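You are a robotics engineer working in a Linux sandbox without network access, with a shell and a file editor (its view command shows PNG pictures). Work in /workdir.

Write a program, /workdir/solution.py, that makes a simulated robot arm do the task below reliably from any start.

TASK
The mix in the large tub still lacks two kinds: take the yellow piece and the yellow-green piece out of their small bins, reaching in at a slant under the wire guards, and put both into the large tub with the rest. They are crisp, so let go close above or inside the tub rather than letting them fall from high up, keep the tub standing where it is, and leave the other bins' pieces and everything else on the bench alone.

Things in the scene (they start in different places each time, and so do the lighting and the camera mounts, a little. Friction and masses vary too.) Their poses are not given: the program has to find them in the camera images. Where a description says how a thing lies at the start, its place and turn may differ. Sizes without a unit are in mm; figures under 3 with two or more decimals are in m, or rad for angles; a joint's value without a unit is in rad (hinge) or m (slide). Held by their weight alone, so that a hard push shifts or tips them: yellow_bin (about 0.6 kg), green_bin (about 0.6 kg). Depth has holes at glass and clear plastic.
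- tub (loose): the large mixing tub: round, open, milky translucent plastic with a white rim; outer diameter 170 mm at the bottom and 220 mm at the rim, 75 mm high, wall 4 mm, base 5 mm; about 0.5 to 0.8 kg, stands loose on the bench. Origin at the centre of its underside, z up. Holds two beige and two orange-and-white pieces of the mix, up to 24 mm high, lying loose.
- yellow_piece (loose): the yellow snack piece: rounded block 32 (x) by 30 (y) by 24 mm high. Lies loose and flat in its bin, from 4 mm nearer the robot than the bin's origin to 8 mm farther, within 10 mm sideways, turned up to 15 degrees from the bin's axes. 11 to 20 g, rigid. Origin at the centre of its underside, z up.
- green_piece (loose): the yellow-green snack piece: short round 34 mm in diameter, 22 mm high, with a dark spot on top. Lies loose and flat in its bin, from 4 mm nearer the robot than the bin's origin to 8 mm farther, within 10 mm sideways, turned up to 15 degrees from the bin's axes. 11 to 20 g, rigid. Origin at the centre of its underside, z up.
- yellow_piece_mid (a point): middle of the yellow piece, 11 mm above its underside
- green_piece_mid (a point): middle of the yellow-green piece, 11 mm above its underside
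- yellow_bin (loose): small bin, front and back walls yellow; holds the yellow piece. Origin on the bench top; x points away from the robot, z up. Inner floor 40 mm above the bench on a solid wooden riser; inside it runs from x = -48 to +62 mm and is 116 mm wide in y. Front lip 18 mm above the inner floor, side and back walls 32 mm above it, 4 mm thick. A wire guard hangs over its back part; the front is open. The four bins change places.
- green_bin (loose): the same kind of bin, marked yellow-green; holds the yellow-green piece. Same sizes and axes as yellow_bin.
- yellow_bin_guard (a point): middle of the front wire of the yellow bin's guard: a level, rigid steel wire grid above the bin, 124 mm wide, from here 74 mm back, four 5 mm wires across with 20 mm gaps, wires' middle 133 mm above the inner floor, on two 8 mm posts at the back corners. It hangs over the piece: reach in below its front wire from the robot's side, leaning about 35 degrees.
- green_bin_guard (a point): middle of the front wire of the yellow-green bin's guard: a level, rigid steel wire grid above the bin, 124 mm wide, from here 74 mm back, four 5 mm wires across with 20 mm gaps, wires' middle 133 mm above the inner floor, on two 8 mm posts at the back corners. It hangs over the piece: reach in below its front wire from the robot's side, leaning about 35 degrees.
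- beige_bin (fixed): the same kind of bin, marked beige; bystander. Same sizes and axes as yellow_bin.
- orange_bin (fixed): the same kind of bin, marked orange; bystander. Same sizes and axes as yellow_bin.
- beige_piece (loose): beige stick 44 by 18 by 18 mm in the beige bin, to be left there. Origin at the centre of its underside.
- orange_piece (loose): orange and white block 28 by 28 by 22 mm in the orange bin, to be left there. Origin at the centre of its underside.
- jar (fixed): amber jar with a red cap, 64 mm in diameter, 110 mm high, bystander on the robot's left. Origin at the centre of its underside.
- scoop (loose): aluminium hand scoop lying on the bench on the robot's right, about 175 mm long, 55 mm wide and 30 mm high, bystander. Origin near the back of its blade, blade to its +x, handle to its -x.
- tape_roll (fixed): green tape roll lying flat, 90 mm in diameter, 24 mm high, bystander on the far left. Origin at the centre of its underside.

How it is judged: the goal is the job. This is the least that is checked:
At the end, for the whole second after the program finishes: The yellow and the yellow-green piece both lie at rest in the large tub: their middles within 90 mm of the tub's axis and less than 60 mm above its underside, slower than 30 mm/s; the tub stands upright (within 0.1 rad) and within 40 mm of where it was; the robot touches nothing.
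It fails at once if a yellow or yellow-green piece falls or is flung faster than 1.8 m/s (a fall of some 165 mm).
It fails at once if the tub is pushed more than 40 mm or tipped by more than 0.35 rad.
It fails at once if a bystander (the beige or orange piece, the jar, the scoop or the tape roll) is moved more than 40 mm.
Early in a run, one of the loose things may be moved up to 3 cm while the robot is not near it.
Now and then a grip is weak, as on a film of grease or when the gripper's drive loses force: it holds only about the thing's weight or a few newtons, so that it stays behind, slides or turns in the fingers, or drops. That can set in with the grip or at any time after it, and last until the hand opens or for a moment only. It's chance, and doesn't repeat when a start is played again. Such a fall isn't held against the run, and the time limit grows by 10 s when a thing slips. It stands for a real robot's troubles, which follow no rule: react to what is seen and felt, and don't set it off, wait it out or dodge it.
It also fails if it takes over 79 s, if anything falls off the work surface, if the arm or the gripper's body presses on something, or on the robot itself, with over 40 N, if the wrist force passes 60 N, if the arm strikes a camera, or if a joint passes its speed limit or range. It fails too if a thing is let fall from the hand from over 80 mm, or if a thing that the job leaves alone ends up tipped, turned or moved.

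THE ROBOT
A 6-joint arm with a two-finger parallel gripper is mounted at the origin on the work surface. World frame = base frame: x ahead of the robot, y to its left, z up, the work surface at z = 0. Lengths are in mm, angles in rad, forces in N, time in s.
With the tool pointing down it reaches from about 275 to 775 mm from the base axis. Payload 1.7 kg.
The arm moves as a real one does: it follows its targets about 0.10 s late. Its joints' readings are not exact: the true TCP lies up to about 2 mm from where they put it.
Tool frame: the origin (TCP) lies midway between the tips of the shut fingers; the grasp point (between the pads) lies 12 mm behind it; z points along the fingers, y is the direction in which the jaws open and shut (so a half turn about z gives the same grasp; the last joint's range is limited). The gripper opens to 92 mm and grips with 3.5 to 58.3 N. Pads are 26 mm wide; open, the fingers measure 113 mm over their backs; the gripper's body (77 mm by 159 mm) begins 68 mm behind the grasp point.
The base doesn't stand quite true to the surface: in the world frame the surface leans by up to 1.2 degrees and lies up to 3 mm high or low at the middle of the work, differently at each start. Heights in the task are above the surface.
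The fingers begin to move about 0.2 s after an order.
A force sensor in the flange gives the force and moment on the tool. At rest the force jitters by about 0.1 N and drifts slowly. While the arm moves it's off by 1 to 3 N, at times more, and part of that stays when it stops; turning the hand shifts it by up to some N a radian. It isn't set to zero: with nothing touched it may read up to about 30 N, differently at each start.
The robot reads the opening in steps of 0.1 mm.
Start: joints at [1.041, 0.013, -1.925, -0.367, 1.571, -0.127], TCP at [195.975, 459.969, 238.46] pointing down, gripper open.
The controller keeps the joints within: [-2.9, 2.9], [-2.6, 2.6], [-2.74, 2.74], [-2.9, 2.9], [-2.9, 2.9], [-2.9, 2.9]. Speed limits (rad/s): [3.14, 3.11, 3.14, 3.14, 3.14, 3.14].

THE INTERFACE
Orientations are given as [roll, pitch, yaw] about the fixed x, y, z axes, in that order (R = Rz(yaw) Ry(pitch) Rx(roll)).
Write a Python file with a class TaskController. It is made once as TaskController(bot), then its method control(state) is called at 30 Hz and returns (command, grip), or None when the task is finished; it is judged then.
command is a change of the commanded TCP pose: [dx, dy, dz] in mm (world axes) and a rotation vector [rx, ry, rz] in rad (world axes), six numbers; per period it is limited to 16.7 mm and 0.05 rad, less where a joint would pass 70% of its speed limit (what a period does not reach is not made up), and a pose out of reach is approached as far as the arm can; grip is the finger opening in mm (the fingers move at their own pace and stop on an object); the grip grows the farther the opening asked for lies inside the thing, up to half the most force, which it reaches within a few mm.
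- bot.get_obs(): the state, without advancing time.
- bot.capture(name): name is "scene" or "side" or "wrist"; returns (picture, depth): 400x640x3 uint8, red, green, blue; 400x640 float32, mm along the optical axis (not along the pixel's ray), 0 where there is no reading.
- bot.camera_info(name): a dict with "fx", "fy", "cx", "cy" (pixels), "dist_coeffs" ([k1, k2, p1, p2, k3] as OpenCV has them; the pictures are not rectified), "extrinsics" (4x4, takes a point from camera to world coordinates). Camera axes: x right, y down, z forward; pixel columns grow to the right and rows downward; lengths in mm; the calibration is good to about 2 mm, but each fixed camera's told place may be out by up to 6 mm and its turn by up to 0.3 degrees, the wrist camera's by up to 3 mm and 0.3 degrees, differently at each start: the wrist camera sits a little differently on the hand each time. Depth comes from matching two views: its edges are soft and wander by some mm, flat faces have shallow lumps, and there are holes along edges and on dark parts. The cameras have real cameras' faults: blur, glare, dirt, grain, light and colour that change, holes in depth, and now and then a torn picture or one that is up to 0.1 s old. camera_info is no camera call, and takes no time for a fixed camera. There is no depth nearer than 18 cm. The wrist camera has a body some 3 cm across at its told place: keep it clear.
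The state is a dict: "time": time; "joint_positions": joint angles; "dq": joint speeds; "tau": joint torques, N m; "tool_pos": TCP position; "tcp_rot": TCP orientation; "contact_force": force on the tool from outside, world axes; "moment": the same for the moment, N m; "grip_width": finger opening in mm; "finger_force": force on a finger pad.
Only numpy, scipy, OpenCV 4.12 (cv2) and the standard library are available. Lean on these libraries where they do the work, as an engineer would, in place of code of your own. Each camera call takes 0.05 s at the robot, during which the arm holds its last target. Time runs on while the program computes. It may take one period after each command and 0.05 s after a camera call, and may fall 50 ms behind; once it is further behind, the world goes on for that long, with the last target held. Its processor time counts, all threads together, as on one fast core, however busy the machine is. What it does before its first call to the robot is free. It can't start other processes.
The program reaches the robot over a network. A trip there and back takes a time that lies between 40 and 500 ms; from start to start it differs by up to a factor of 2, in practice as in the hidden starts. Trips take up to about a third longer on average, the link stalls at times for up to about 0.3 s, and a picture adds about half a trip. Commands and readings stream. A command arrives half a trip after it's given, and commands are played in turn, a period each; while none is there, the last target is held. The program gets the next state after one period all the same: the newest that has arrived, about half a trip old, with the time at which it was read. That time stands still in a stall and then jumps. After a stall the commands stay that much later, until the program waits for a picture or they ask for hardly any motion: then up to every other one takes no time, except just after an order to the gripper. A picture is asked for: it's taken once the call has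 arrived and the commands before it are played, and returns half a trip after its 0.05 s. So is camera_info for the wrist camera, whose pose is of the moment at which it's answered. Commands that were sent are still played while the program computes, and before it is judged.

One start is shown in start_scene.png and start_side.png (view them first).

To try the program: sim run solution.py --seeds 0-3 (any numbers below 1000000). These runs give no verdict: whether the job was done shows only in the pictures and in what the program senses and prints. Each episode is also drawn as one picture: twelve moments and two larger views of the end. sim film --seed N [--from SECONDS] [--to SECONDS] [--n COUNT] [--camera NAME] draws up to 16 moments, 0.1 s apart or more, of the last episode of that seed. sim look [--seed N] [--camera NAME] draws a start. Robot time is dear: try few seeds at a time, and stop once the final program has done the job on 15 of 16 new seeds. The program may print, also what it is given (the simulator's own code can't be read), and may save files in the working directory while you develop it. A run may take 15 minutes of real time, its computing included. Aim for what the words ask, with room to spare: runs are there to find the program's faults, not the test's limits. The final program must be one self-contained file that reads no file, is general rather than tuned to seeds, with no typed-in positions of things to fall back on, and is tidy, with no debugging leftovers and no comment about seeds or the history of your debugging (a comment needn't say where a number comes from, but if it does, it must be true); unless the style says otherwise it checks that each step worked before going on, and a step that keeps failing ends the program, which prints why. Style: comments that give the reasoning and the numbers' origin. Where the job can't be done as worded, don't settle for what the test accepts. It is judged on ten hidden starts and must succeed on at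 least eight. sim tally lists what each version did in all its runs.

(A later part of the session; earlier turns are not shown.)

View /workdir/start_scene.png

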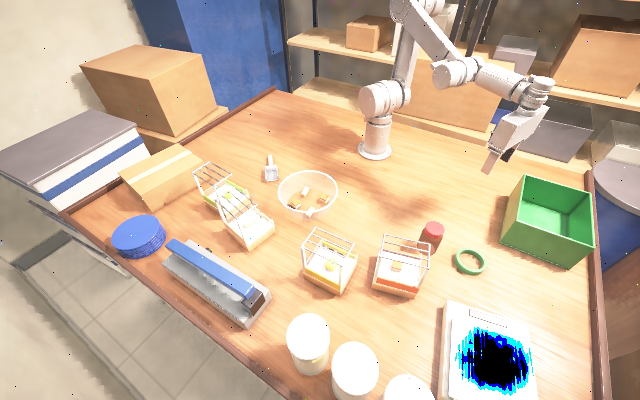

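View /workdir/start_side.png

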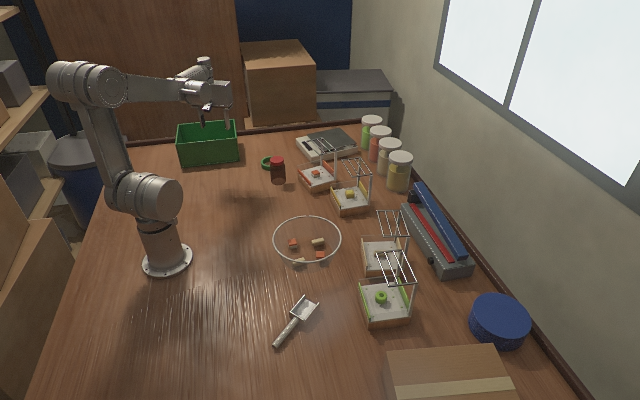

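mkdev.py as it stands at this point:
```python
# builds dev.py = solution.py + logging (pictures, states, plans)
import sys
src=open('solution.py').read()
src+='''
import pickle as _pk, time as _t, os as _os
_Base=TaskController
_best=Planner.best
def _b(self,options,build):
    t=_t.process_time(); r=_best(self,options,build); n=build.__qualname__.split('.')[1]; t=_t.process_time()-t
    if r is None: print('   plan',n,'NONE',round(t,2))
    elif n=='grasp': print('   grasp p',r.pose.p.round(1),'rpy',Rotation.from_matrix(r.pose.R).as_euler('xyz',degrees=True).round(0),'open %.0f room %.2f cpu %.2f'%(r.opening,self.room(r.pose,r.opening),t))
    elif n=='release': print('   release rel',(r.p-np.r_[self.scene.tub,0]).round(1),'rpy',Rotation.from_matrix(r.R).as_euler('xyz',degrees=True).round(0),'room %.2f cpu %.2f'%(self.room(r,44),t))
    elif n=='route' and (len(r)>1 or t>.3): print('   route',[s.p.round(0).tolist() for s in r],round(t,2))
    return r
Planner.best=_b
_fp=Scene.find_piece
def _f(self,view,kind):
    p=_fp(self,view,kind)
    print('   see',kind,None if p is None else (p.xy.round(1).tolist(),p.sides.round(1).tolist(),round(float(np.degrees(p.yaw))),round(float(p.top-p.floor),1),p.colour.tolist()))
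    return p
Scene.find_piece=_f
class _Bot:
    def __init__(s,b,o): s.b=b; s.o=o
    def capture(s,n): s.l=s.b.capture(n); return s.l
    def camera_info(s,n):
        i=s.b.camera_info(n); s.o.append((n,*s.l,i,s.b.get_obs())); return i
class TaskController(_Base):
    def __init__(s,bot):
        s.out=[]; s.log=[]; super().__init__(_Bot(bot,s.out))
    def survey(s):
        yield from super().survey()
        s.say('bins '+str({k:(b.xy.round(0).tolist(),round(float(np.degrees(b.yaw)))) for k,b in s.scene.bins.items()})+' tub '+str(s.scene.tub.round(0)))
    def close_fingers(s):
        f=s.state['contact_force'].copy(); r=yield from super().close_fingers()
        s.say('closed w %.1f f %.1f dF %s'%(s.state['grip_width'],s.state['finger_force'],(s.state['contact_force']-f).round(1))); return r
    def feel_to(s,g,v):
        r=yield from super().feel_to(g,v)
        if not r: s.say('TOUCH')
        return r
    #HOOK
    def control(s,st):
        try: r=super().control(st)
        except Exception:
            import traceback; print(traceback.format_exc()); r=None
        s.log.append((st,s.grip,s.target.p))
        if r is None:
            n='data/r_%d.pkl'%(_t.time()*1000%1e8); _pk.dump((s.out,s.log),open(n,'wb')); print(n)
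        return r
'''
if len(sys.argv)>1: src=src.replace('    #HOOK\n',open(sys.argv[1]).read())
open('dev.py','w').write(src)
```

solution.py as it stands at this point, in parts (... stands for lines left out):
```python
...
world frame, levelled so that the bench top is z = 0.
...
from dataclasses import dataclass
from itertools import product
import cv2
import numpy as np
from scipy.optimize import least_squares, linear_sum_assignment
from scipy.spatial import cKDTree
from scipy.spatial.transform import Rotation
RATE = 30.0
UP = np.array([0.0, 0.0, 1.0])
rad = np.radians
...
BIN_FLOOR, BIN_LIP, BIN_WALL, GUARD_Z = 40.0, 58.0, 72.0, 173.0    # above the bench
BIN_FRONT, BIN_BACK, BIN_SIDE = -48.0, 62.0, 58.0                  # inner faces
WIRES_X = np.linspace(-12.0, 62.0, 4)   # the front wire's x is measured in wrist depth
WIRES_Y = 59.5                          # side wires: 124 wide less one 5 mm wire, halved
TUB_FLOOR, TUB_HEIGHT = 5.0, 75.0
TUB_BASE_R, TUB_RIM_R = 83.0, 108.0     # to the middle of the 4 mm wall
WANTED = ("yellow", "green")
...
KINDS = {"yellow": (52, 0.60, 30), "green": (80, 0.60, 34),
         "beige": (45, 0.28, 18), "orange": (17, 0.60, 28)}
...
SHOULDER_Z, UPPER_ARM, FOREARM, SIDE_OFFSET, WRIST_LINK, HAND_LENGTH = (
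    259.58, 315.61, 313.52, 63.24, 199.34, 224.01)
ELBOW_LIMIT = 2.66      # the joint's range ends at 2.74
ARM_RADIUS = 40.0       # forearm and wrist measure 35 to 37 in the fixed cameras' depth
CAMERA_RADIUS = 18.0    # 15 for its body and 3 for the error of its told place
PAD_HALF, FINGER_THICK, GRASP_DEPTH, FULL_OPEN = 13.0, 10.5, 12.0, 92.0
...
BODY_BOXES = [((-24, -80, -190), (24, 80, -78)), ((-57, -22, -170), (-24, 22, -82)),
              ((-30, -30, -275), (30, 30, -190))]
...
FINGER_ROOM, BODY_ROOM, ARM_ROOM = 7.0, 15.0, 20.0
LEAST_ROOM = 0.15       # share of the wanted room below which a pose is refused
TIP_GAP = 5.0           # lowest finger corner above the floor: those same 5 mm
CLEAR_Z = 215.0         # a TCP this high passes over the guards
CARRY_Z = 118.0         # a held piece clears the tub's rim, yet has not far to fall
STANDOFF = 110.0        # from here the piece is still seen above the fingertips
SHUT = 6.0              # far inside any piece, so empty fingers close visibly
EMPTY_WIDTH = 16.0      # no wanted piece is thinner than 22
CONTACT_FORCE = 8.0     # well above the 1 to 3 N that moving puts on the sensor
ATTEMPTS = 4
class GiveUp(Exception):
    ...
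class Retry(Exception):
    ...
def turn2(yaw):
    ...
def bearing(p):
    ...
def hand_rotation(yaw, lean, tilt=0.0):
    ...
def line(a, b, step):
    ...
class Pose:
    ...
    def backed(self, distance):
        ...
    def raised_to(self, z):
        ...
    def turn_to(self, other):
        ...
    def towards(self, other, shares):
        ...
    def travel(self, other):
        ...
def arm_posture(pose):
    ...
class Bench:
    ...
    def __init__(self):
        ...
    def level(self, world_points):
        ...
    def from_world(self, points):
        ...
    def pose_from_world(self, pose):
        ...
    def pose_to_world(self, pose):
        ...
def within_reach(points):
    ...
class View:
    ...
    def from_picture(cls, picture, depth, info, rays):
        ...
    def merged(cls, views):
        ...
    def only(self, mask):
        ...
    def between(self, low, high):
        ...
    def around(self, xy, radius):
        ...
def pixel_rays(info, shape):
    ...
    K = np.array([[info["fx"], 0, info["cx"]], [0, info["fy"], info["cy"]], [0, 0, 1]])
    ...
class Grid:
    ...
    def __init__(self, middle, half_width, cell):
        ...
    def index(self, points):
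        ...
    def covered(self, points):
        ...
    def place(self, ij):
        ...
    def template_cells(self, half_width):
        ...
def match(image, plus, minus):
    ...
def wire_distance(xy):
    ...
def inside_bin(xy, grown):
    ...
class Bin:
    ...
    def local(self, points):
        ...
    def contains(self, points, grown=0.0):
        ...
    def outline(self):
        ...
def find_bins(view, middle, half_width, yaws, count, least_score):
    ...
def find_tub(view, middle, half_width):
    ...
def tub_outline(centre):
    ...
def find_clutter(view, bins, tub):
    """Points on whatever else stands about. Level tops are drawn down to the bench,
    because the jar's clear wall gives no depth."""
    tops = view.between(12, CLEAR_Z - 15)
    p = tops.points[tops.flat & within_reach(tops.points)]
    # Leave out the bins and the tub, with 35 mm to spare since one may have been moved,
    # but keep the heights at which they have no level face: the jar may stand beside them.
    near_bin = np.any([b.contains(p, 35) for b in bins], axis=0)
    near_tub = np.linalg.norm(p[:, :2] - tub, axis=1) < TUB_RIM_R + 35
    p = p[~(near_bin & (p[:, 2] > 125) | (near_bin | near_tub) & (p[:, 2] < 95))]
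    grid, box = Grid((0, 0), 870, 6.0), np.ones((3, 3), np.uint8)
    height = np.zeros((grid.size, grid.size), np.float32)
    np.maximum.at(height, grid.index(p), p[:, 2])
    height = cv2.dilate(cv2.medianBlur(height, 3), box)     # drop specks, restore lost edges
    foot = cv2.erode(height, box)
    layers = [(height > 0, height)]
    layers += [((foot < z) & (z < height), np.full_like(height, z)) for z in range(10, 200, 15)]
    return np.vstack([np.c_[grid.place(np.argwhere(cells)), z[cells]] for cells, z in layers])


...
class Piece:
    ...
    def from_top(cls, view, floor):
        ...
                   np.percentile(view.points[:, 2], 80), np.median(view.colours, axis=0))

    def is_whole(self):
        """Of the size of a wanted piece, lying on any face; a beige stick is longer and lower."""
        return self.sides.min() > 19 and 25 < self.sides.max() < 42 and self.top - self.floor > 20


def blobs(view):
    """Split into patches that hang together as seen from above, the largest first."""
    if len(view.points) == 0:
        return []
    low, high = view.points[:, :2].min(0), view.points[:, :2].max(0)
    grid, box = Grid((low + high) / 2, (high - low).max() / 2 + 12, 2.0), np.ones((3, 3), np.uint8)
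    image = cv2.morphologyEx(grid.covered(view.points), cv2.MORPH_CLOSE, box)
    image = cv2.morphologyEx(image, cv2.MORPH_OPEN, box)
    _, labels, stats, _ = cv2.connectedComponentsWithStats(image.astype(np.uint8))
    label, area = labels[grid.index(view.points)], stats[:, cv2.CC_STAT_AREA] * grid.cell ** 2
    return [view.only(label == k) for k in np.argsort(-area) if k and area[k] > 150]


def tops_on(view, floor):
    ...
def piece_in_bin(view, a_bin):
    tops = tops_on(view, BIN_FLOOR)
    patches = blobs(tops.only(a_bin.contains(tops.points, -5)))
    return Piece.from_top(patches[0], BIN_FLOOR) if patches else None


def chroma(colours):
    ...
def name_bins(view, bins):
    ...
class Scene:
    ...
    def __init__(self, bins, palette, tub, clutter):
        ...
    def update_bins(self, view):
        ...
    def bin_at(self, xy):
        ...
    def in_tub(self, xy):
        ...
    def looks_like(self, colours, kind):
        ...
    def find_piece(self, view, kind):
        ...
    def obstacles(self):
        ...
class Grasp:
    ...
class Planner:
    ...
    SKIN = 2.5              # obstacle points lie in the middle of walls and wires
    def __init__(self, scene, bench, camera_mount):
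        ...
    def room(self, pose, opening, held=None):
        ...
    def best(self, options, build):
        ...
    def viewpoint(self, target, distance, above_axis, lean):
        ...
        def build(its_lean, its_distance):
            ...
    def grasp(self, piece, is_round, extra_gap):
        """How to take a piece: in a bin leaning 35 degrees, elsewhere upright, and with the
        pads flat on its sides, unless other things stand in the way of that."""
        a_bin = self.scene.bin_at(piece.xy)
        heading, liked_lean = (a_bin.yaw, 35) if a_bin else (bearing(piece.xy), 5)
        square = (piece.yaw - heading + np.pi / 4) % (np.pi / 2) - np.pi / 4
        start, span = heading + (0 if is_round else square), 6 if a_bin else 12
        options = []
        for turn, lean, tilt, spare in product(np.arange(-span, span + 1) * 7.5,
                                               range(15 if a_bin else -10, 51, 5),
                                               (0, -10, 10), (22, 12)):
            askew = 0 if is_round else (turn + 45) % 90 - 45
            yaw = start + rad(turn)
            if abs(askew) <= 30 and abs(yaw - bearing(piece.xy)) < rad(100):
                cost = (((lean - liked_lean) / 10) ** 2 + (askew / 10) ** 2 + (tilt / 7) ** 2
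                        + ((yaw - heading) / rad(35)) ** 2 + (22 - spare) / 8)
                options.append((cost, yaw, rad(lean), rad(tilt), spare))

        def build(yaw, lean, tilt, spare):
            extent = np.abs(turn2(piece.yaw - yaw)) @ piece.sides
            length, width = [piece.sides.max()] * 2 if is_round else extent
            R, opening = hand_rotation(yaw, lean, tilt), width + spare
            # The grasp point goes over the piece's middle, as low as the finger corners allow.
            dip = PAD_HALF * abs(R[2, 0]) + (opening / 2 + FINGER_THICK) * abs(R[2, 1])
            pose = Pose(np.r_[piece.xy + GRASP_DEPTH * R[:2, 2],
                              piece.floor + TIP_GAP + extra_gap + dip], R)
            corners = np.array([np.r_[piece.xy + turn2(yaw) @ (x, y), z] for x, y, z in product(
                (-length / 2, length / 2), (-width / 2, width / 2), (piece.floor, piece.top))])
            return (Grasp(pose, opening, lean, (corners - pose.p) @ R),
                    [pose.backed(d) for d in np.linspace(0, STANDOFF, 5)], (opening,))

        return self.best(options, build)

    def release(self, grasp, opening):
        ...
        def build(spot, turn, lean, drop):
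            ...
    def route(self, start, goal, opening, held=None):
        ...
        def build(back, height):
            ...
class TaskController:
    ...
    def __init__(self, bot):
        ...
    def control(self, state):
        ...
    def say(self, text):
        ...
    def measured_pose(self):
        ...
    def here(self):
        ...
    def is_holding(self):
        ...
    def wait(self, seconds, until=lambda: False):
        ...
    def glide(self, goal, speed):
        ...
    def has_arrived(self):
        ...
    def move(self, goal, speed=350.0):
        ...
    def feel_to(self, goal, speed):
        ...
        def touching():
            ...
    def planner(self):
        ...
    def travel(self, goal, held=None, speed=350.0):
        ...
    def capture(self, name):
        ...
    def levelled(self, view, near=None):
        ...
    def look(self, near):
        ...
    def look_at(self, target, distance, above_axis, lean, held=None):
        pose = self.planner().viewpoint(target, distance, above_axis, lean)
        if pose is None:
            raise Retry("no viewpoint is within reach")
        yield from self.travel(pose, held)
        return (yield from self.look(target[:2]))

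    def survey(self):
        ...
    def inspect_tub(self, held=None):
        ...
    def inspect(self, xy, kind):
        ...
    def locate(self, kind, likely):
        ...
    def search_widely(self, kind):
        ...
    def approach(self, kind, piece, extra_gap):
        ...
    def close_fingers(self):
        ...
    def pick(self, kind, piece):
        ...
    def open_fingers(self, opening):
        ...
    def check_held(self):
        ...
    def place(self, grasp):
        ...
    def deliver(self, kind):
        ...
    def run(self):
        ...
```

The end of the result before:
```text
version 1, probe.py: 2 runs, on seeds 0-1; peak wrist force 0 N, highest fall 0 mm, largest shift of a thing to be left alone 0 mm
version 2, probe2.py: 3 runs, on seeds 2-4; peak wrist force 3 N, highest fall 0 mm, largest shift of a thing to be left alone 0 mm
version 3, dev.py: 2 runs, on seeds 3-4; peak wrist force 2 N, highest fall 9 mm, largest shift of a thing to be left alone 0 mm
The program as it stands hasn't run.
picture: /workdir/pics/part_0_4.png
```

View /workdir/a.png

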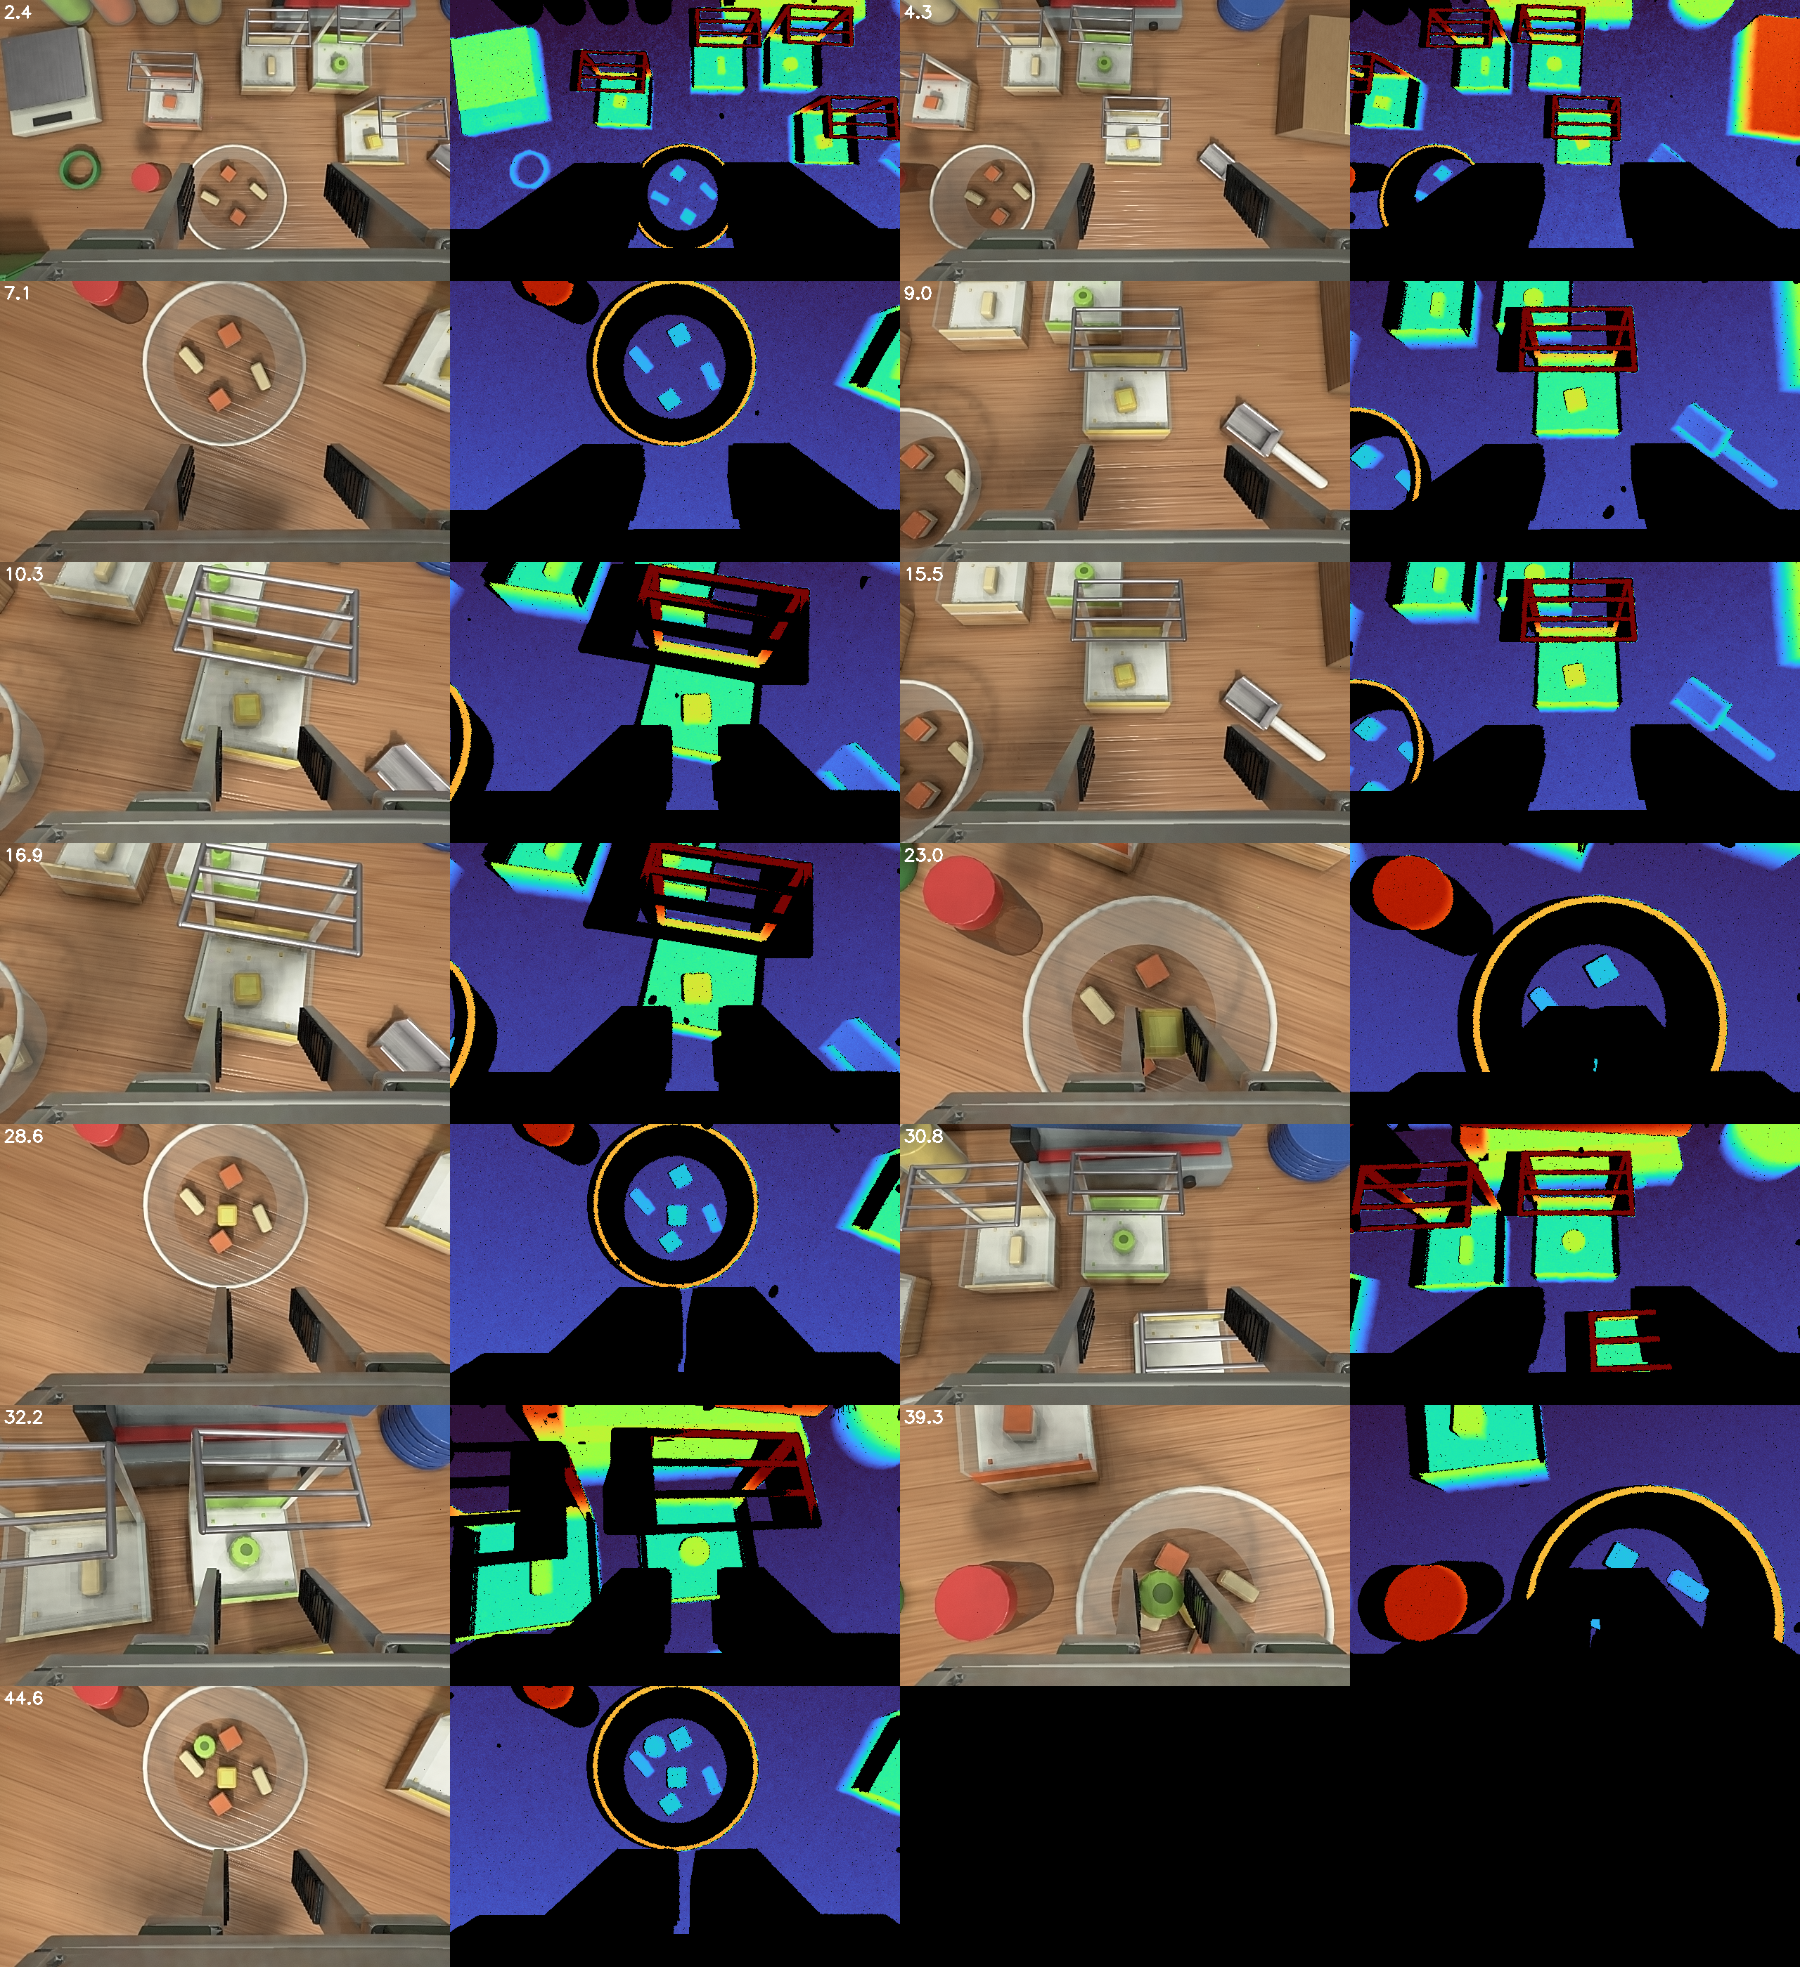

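```bash
cd /workdir; cat > ed.py <<'E'
s=open('solution.py').read()
def rep(a,b):
    global s
    assert s.count(a)==1,a
    s=s.replace(a,b)
def save(): open('solution.py','w').write(s)
E
python3 - <<'E'
from ed import *
rep('''def blobs(view):
    """Split into patches that hang together as seen from above, the largest first."""''','''def blobs(view, bridge=3):
    """Split into patches that hang together as seen from above, the largest first.
    Gaps of less than `bridge` cells of 2 mm do not count."""''')
rep('''(high - low).max() / 2 + 12, 2.0), np.ones((3, 3), np.uint8)
    image = cv2.morphologyEx(grid.covered(view.points), cv2.MORPH_CLOSE, box)
    image = cv2.morphologyEx(image, cv2.MORPH_OPEN, box)''','''(high - low).max() / 2 + 20, 2.0), np.ones((3, 3), np.uint8)
    image = cv2.morphologyEx(grid.covered(view.points), cv2.MORPH_CLOSE, box,
                             iterations=bridge // 2)
    image = cv2.morphologyEx(image, cv2.MORPH_OPEN, box)''')
rep('''    patches = blobs(tops.only(a_bin.contains(tops.points, -5)))
''','''    # A bin holds one piece only, so bridge the stripes that the wires may hide of it.
    patches = blobs(tops.only(a_bin.contains(tops.points, -5)), bridge=7)
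''')
rep('''raise Retry("no viewpoint is within reach")''','''raise GiveUp("no viewpoint is within reach")''')
rep('''range(15 if a_bin else -10, 51, 5)''','''range(5 if a_bin else -10, 51, 5)''')
rep('''        options = []
        for turn, lean''','''        # The piece leaves along the fingers, so close to the lip it needs a steeper way out.
        to_lip = a_bin.local(piece.xy)[0] - BIN_FRONT - piece.sides.max() / 2 if a_bin else np.inf
        options = []
        for turn, lean''')
rep('''                cost = (((lean - liked_lean) / 10) ** 2 + (askew / 10) ** 2 + (tilt / 7) ** 2
                        + ((yaw - heading) / rad(35)) ** 2 + (22 - spare) / 8)''','''                scrape = max((BIN_LIP - BIN_FLOOR) * np.tan(rad(lean)) + 4 - to_lip, 0)
                cost = (((lean - liked_lean) / 10) ** 2 + (askew / 10) ** 2 + (tilt / 7) ** 2
                        + ((yaw - heading) / rad(35)) ** 2 + (22 - spare) / 8 + 1.5 * scrape)''')
save()
E
cat > scn.py <<'E'
import pickle,glob,time,numpy as np
from solution import *
def load(f):
    o,log=pickle.load(open(f,'rb'))
    V=[View.from_picture(im,d,ci,pixel_rays(ci,d.shape)) for c,im,d,ci,st in o[:4]]
    c=TaskController(None); c.bench.level(View.merged(V[:2]).points[::7])
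    w=View.merged([c.levelled(v) for v in V[:2]]);bins=find_bins(w,(550,0),560,rad(np.arange(-30,31,3)),4,.45)
    n=name_bins(w,bins)
    both=View.merged([w]+[c.levelled(v) for v in V[2:4]]);tub=find_tub(both.only(within_reach(both.points)),(450,0),500)
    c.scene=Scene(*n,tub,find_clutter(both,bins,tub))
    st=o[0][4];R=Rotation.from_euler('xyz',st['tcp_rot']).as_matrix();T=o[0][3]['extrinsics'];c.camera_mount=Pose(R.T@(T[:3,3]-st['tool_pos']),R.T@T[:3,:3])
    return c,o,log,w
E
cat > feas.py <<'E'
from scn import *
import sys
from multiprocessing import Pool
cs=[load(f)[0] for f in sys.argv[1:]]
def job(a):
    k,xy,fl,yaw=a;P=cs[k].planner();t=time.process_time()
    g=P.grasp(Piece(xy,yaw,np.array([33.,31]),fl,fl+24,None),False,0)
    return (None if g is None else P.room(g.pose,g.opening)),time.process_time()-t
ims=[];rng=np.random.default_rng(0)
for k,c in enumerate(cs):
    sc=c.scene;im=np.full((900,1500,3),255,np.uint8);px=lambda p:(int(750-p[1]*1.5),int((850-p[0])*1.5))
    for p in sc.obstacles(): cv2.circle(im,px(p),1,(160,160,160) if p[2]<90 else (200,100,0),-1)
    J=[]
    while len(J)<110:
        b=sc.bins[rng.choice(WANTED)];u=rng.random();xy=b.xy*(1-u)+sc.tub*u+rng.normal(0,25,2)
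        if sc.bin_at(xy) is not None and sc.bin_at(xy).contains(xy,-17): J.append((k,xy,40.,rng.random()*3))
        elif not any(b.contains(xy,22) for b in sc.bins.values()) and np.linalg.norm(xy-sc.tub)>112: J.append((k,xy,0.,rng.random()*3))
    with Pool(4) as p: R=p.map(job,J)
    for j,(r,t) in zip(J,R): cv2.circle(im,px(j[1]),5,(0,0,255) if r is None else (0,200,0) if r>.5 else (0,180,255),-1)
    print(np.percentile([t for r,t in R],[50,90,100]));ims.append(im)
cv2.imwrite('a.png',np.vstack(ims))
E
OMP_NUM_THREADS=1 OPENBLAS_NUM_THREADS=1 python3 feas.py data/r_21639497.pkl data/r_21656971.pkl
```

View /workdir/a.png

```text
[0.11262264 1.09831249 1.92907776]
[0.10252644 0.71593192 2.29147531]
```

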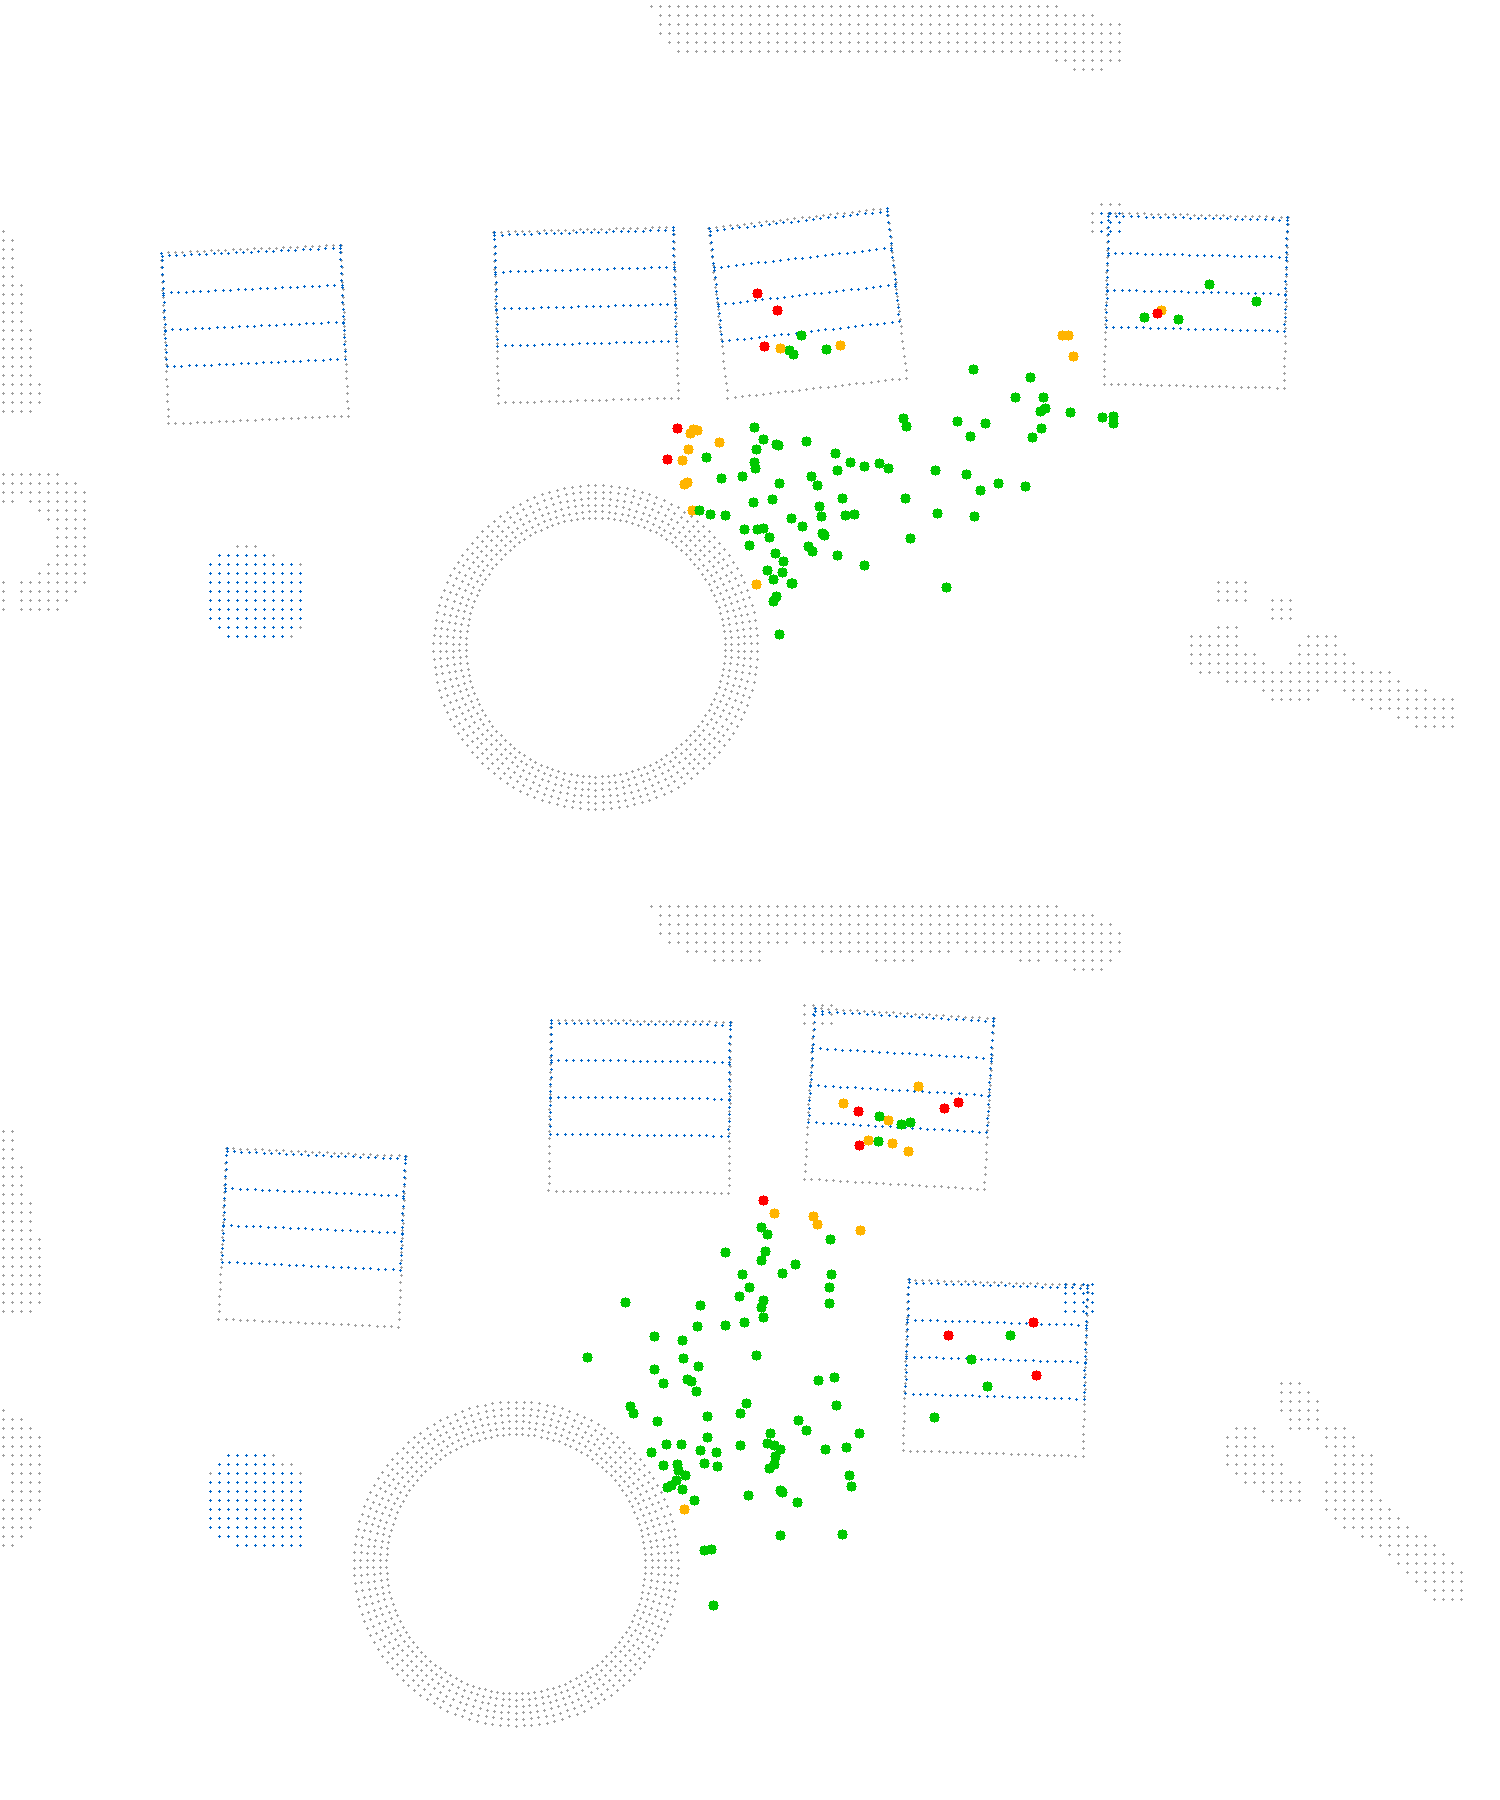

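```bash
cd /workdir; python3 - <<'E'
from ed import *
rep('''(0, -10, 10), (22, 12)):''','''(0, -10, 10), (22, 13, 6)):''')
rep('''if abs(askew) <= 30 and abs(yaw''','''if abs(yaw''')
rep('''(22 - spare) / 8 + 1.5 * scrape)''','''((22 - spare) / 8) ** 2
                        + 1.5 * scrape)''')
rep('''    p = p[~(near_bin & (p[:, 2] > 125) | (near_bin | near_tub) & (p[:, 2] < 95))]
''','''    on_bin = np.any([b.contains(p, 15) for b in bins], axis=0)
    p = p[~(on_bin | near_bin & (p[:, 2] > 125) | (near_bin | near_tub) & (p[:, 2] < 95))]
''')
save()
s=open('mkdev.py').read()
s=s.replace("class _Bot:",'''_ub=Scene.update_bins
def _u(self,view):
    old=dict(self.bins); r=_ub(self,view)
    print('   bins',{k:((self.bins[k].xy-old[k].xy).round(0).tolist(),round(float(np.degrees(self.bins[k].yaw-old[k].yaw)))) for k in r}); return r
Scene.update_bins=_u
class _Bot:''').replace("p.colour.tolist())","p.colour.tolist(),self.bins[kind].local(p.xy).round(0).tolist())").replace("    #HOOK\n    def control","""    def inspect_tub(s,held=None):
        o=s.scene.tub; v=yield from super().inspect_tub(held); print('   tub',(s.scene.tub-o).round(0)); return v
    #HOOK
    def control""")
open('mkdev.py','w').write(s)
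E
python3 mkdev.py; sim run dev.py --seeds 6-7;sim run dev.py --seeds 12-13; sim run dev.py --seeds 18;  sim run dev.py --seeds 26; sim tally
```

```text
seed 6: ran (38.93 s, 0.68 s of it while the program computed)
  peaks (forces smoothed over 0.04 s; joint_speed as a share of its limit): {'wrist_N': 2.26, 'joint_speed': 0.49}
  printed:
      4.2 s  bins {'beige': ([594.0, -127.0], -12), 'yellow': ([683.0, 27.0], -1), 'orange': ([519.0, 284.0], 17), 'green': ([644.0, -306.0], 4)} tub [421. -20.]
       tub [ 0. -1.]
       bins {'green': ([-0.0, -3.0], 0)}
       see green ([645.4, -312.0], [31.7, 31.4], 36, 22.3, [177.0, 203.0, 143.0], [1.0, -3.0])
       grasp p [ 652.3 -311.5   52.5] rpy [180. -35.   4.] open 54 room 1.00 cpu 0.00
       see green ([645.5, -311.0], [35.1, 33.7], 86, 22.3, [139.0, 172.0, 89.0], [1.0, -2.0])
     13.0 s  closed w 33.0 f 29.2 dF [ 0.4  0.  -0.8]
       release rel [ 7.   5.6 24.4] rpy [180. -20.  -3.] room 1.00 cpu 0.01
       tub [ 0. -0.]
       see green ([421.7, -14.4], [32.4, 31.7], 87, 22.7, [161.0, 198.0, 103.0], [-200.0, 310.0])
     22.7 s  the green piece lies in the tub
       bins {'yellow': ([-1.0, 0.0], 1)}
       see yellow ([686.4, 27.4], [31.2, 32.9], 81, 24.7, [198.0, 190.0, 131.0], [4.0, -0.0])
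       grasp p [692.4  27.2  51.5] rpy [180. -30.  -2.] open 57 room 0.88 cpu 0.03
       see yellow ([686.8, 26.7], [31.2, 32.7], 79, 24.7, [165.0, 155.0, 88.0], [5.0, -1.0])
     28.8 s  closed w 31.2 f 28.0 dF [-0.2  0.1  0.3]
       release rel [ -0.7 -48.3  25. ] rpy [180. -10.  -3.] room 0.83 cpu 0.09
       route [[634.0, 29.0, 153.0], [421.0, -70.0, 118.0]] 0.04
       tub [-0.  1.]
       see yellow ([413.1, -69.2], [31.8, 32.7], 71, 24.9, [209.0, 197.0, 113.0], [-269.0, -98.0])
     37.4 s  the yellow piece lies in the tub
     37.4 s  done: both pieces were seen in the tub
    data/r_21846083.pkl
seed 7: ran (40.18 s, 0.9 s of it while the program computed)
  peaks (forces smoothed over 0.04 s; joint_speed as a share of its limit): {'wrist_N': 2.05, 'joint_speed': 0.49}
  printed:
      4.1 s  bins {'beige': ([571.0, -140.0], 2), 'yellow': ([707.0, -11.0], -4), 'green': ([701.0, 137.0], -4), 'orange': ([596.0, -309.0], -9)} tub [422.  33.]
       tub [ 1. -0.]
       bins {'yellow': ([1.0, 2.0], 0), 'green': ([1.0, 1.0], 0)}
       see green ([700.3, 134.6], [32.3, 31.8], 86, 22.4, [143.0, 192.5, 109.5], [-1.0, -4.0])
       grasp p [706.3 134.2  51.5] rpy [180. -30.  -4.] open 54 room 1.00 cpu 0.02
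       see green ([700.7, 134.4], [33.9, 32.9], 77, 22.4, [127.0, 176.0, 94.0], [-0.0, -4.0])
     13.4 s  closed w 33.1 f 29.1 dF [ 0.1 -0.8  0.3]
       release rel [ 11.7 -11.6  24.3] rpy [180. -10.   4.] room 1.00 cpu 0.03
       tub [-0.  0.]
       see green ([429.2, 23.2], [30.1, 33.0], 38, 22.6, [144.0, 196.0, 105.0], [-264.0, -132.0])
     21.7 s  the green piece lies in the tub
       bins {'yellow': ([-0.0, -2.0], 0), 'green': ([-0.0, -1.0], 0)}
       see yellow ([708.6, -0.2], [32.5, 31.1], 80, 24.7, [177.0, 186.0, 116.0], [1.0, 10.0])
       grasp p [715.3  -2.6  58.1] rpy [170. -35.  -2.] open 58 room 0.52 cpu 0.48
       see yellow ([709.1, -0.4], [31.1, 33.4], 78, 24.8, [153.0, 161.0, 92.0], [2.0, 10.0])
     29.2 s  closed w 30.4 f 28.2 dF [0.6 0.2 0.7]
       release rel [47.5 18.4 32.6] rpy [180. -20.  64.] room 1.00 cpu 0.05
       tub [ 0. -0.]
       see yellow ([466.6, 46.3], [34.8, 30.7], 68, 25.0, [187.0, 188.0, 116.5], [-244.0, 40.0])
     38.5 s  the yellow piece lies in the tub
     38.5 s  done: both pieces were seen in the tub
    data/r_21841891.pkl
seed 6 drawn, picture: /workdir/pics/film_9_6.png
seed 7 drawn, picture: /workdir/pics/film_9_7.png
2 run
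seed 12: ran (40.88 s, 0.95 s of it while the program computed)
  peaks (forces smoothed over 0.04 s; joint_speed as a share of its limit): {'wrist_N': 1.96, 'joint_speed': 0.49}
  printed:
      4.1 s  bins {'yellow': ([603.0, 9.0], -16), 'orange': ([675.0, 180.0], -1), 'beige': ([638.0, -306.0], -17), 'green': ([695.0, -164.0], -4)} tub [422. 141.]
       tub [-1. -1.]
       bins {'yellow': ([-0.0, -1.0], 0)}
       see yellow ([598.1, 3.5], [31.6, 34.4], 88, 25.2, [143.0, 135.0, 71.0], [-3.0, -6.0])
       grasp p [604.    2.4  51.5] rpy [180. -30. -10.] open 58 room 1.00 cpu 0.02
       see yellow ([598.5, 3.9], [31.5, 34.5], 86, 25.1, [140.0, 132.0, 69.0], [-3.0, -5.0])
     14.0 s  closed w 30.0 f 28.7 dF [-0.3  0.   0.9]
       release rel [-0.4  4.9 23.6] rpy [180. -20. -12.] room 0.77 cpu 0.13
       tub [ 1. -0.]
       see yellow ([416.7, 149.3], [32.3, 31.2], 89, 25.2, [148.0, 139.0, 73.0], [-219.0, 81.0])
     22.2 s  the yellow piece lies in the tub
       bins {'yellow': ([0.0, -0.0], 0), 'green': ([-1.0, -1.0], 0)}
       see green ([698.2, -160.3], [31.3, 33.2], 86, 22.6, [112.0, 139.0, 69.0], [3.0, 4.0])
       grasp p [ 706.  -159.8   58.4] rpy [-170.  -40.  -12.] open 55 room 0.74 cpu 0.46
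       see green ([697.3, -161.1], [34.6, 32.8], 59, 22.5, [116.0, 146.0, 69.0], [3.0, 4.0])
     29.0 s  closed w 33.0 f 28.9 dF [0.1 0.3 0.2]
       release rel [52.8  2.7 32.5] rpy [180. -20.  48.] room 0.98 cpu 0.04
       route [[654.0, -163.0, 215.0], [475.0, 143.0, 215.0], [475.0, 143.0, 118.0]] 0.12
       tub [-0.  0.]
       see green ([470.4, 134.9], [33.0, 30.7], 57, 22.8, [134.0, 165.0, 81.0], [-247.0, 281.0])
     39.3 s  the green piece lies in the tub
     39.3 s  done: both pieces were seen in the tub
    data/r_21921428.pkl
seed 13: ran (39.08 s, 0.58 s of it while the program computed)
  peaks (forces smoothed over 0.04 s; joint_speed as a share of its limit): {'wrist_N': 2.01, 'joint_speed': 0.5}
  printed:
      3.8 s  bins {'beige': ([546.0, 11.0], 7), 'orange': ([710.0, 30.0], 5), 'yellow': ([654.0, -144.0], 1), 'green': ([608.0, 299.0], -2)} tub [ 429. -194.]
       tub [-0. -2.]
       bins {'green': ([-2.0, 1.0], 0)}
       see green ([602.2, 301.1], [32.8, 31.0], 9, 22.5, [153.0, 185.0, 94.0], [-3.0, 1.0])
       grasp p [609.1 300.8  52.5] rpy [180. -35.  -2.] open 55 room 1.00 cpu 0.00
       see green ([602.2, 302.7], [34.7, 32.7], 50, 22.4, [152.0, 186.0, 89.0], [-4.0, 2.0])
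     13.2 s  closed w 33.1 f 29.1 dF [-0.8  0.3  0.6]
       release rel [ 12.3 -14.9  24.5] rpy [180. -20. -25.] room 1.00 cpu 0.03
       tub [0. 0.]
       see green ([434.8, -208.6], [30.1, 32.9], 6, 22.6, [169.0, 204.0, 103.0], [-152.0, -515.0])
     23.4 s  the green piece lies in the tub
       bins {'yellow': ([-1.0, -1.0], 0)}
       see yellow ([656.5, -143.8], [33.2, 30.5], 10, 24.8, [203.0, 184.0, 103.0], [4.0, 1.0])
       grasp p [ 663.3 -142.5   52.5] rpy [180. -35.  10.] open 53 room 0.92 cpu 0.01
       see yellow ([655.8, -144.2], [33.4, 32.8], 9, 24.9, [198.0, 179.0, 99.0], [3.0, 0.0])
     30.0 s  closed w 29.8 f 29.1 dF [-0.4 -0.4 -0.1]
       release rel [ 5.7 45.4 25.4] rpy [180. -10. -25.] room 0.99 cpu 0.02
       tub [-0.  0.]
       see yellow ([425.8, -150.1], [31.8, 31.1], 66, 24.8, [213.0, 192.0, 111.0], [-227.0, -3.0])
     37.5 s  the yellow piece lies in the tub
     37.5 s  done: both pieces were seen in the tub
    data/r_21913068.pkl
seed 12 drawn, picture: /workdir/pics/film_11_12.png
seed 13 drawn, picture: /workdir/pics/film_11_13.png
2 run
seed 18: ran (36.84 s, 0.95 s of it while the program computed)
  peaks (forces smoothed over 0.04 s; joint_speed as a share of its limit): {'wrist_N': 1.79, 'joint_speed': 0.48}
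  printed:
      4.1 s  bins {'orange': ([542.0, 108.0], 4), 'green': ([711.0, 29.0], -4), 'yellow': ([674.0, -176.0], 2), 'beige': ([604.0, 347.0], 4)} tub [437. -85.]
       tub [ 0. -2.]
       bins {'yellow': ([-0.0, -2.0], 0), 'green': ([-0.0, -2.0], 0)}
       see yellow ([674.9, -174.3], [32.7, 31.3], 2, 25.1, [135.0, 126.0, 69.0], [1.0, 3.0])
       grasp p [ 680.9 -174.1   51.5] rpy [180. -30.   2.] open 53 room 1.00 cpu 0.01
       see yellow ([675.2, -172.4], [34.6, 31.3], 5, 24.9, [114.0, 104.0, 60.0], [2.0, 5.0])
     12.0 s  closed w 30.3 f 28.7 dF [-0.4 -0.3  0.3]
       release rel [ 5.6 -1.1 23.1] rpy [180. -20. -11.] room 0.99 cpu 0.00
       tub [ 0. -0.]
       see yellow ([440.6, -86.9], [32.5, 32.8], 87, 24.9, [131.0, 120.0, 64.0], [-230.0, 98.0])
     20.3 s  the yellow piece lies in the tub
       bins {'yellow': ([-1.0, 3.0], 0), 'green': ([-1.0, 3.0], 0)}
       see green ([709.1, 37.2], [32.8, 31.5], 12, 22.6, [88.0, 105.0, 55.0], [-2.0, 8.0])
       grasp p [714.9  39.7  57.2] rpy [-170.  -30.    4.] open 55 room 0.38 cpu 1.30
       see green ([709.2, 36.1], [34.8, 33.2], 4, 22.6, [97.0, 118.0, 61.0], [-1.0, 6.0])
     26.4 s  closed w 32.4 f 28.9 dF [ 0.  -0.4 -0.7]
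       release rel [-22.7 -35.   36.8] rpy [180. -20. -11.] room 1.00 cpu 0.07
       route [[662.0, 17.0, 152.0], [416.0, -122.0, 118.0]] 0.04
       tub [0. 1.]
       see green ([407.9, -121.1], [31.8, 31.8], 42, 22.9, [114.0, 138.0, 68.0], [-292.0, -169.0])
     35.2 s  the green piece lies in the tub
     35.2 s  done: both pieces were seen in the tub
    data/r_21998040.pkl
seed 18 drawn, picture: /workdir/pics/film_12_18.png
1 run
seed 26: ran (38.99 s, 0.93 s of it while the program computed)
  peaks (forces smoothed over 0.04 s; joint_speed as a share of its limit): {'wrist_N': 1.72, 'joint_speed': 0.49}
  printed:
      3.9 s  bins {'yellow': ([619.0, 142.0], 0), 'orange': ([697.0, -107.0], 2), 'beige': ([579.0, -263.0], -3), 'green': ([609.0, 307.0], -1)} tub [470. -26.]
       tub [-0. -2.]
       bins {'yellow': ([-2.0, 1.0], 0), 'green': ([-1.0, -0.0], 0)}
       see green ([606.7, 305.4], [32.3, 33.4], 89, 22.5, [142.0, 158.0, 94.0], [-1.0, -1.0])
       grasp p [613.6 305.3  52.5] rpy [180. -35.  -1.] open 55 room 1.00 cpu 0.00
       see green ([607.5, 305.2], [35.3, 34.1], 33, 22.4, [133.0, 150.0, 89.0], [-0.0, -1.0])
     13.6 s  closed w 33.3 f 29.1 dF [0.2 0.2 0.5]
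       release rel [ 6.9 -0.4 24.6] rpy [180. -20.  -3.] room 1.00 cpu 0.00
       tub [ 1. -0.]
       see green ([470.6, -25.2], [33.3, 30.6], 87, 22.8, [163.0, 184.0, 95.0], [-132.0, -334.0])
     22.4 s  the green piece lies in the tub
       bins {'yellow': ([0.0, -1.0], 0), 'green': ([0.0, -1.0], 0)}
       see yellow ([615.5, 151.2], [33.1, 31.3], 12, 25.0, [187.0, 165.0, 100.0], [-2.0, 9.0])
       grasp p [621.5 151.6  51.5] rpy [180. -30.   4.] open 57 room 1.00 cpu 0.01
       see yellow ([615.8, 150.8], [33.7, 31.2], 11, 24.9, [160.0, 138.0, 82.0], [-2.0, 8.0])
     28.8 s  closed w 30.1 f 28.9 dF [-0.1  0.3  0. ]
       release rel [-18.3 -42.3  35.5] rpy [180. -20.  -3.] room 1.00 cpu 0.27
       tub [-0.  0.]
       see yellow ([444.4, -67.4], [31.9, 32.0], 19, 25.0, [187.0, 161.0, 90.0], [-173.0, -210.0])
     37.4 s  the yellow piece lies in the tub
     37.4 s  done: both pieces were seen in the tub
    data/r_22069475.pkl
seed 26 drawn, picture: /workdir/pics/film_13_26.png
1 run
version 1, probe.py: 2 runs, on seeds 0-1; peak wrist force 0 N, highest fall 0 mm, largest shift of a thing to be left alone 0 mm
version 2, probe2.py: 3 runs, on seeds 2-4; peak wrist force 3 N, highest fall 0 mm, largest shift of a thing to be left alone 0 mm
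version 3, dev.py: 2 runs, on seeds 3-4; peak wrist force 2 N, highest fall 9 mm, largest shift of a thing to be left alone 0 mm
version 4, dev.py: 6 runs, on seeds 6-7,12-13,18,26; peak wrist force 2 N, highest fall 9 mm, largest shift of a thing to be left alone 0 mm
The program as it stands hasn't run.
```

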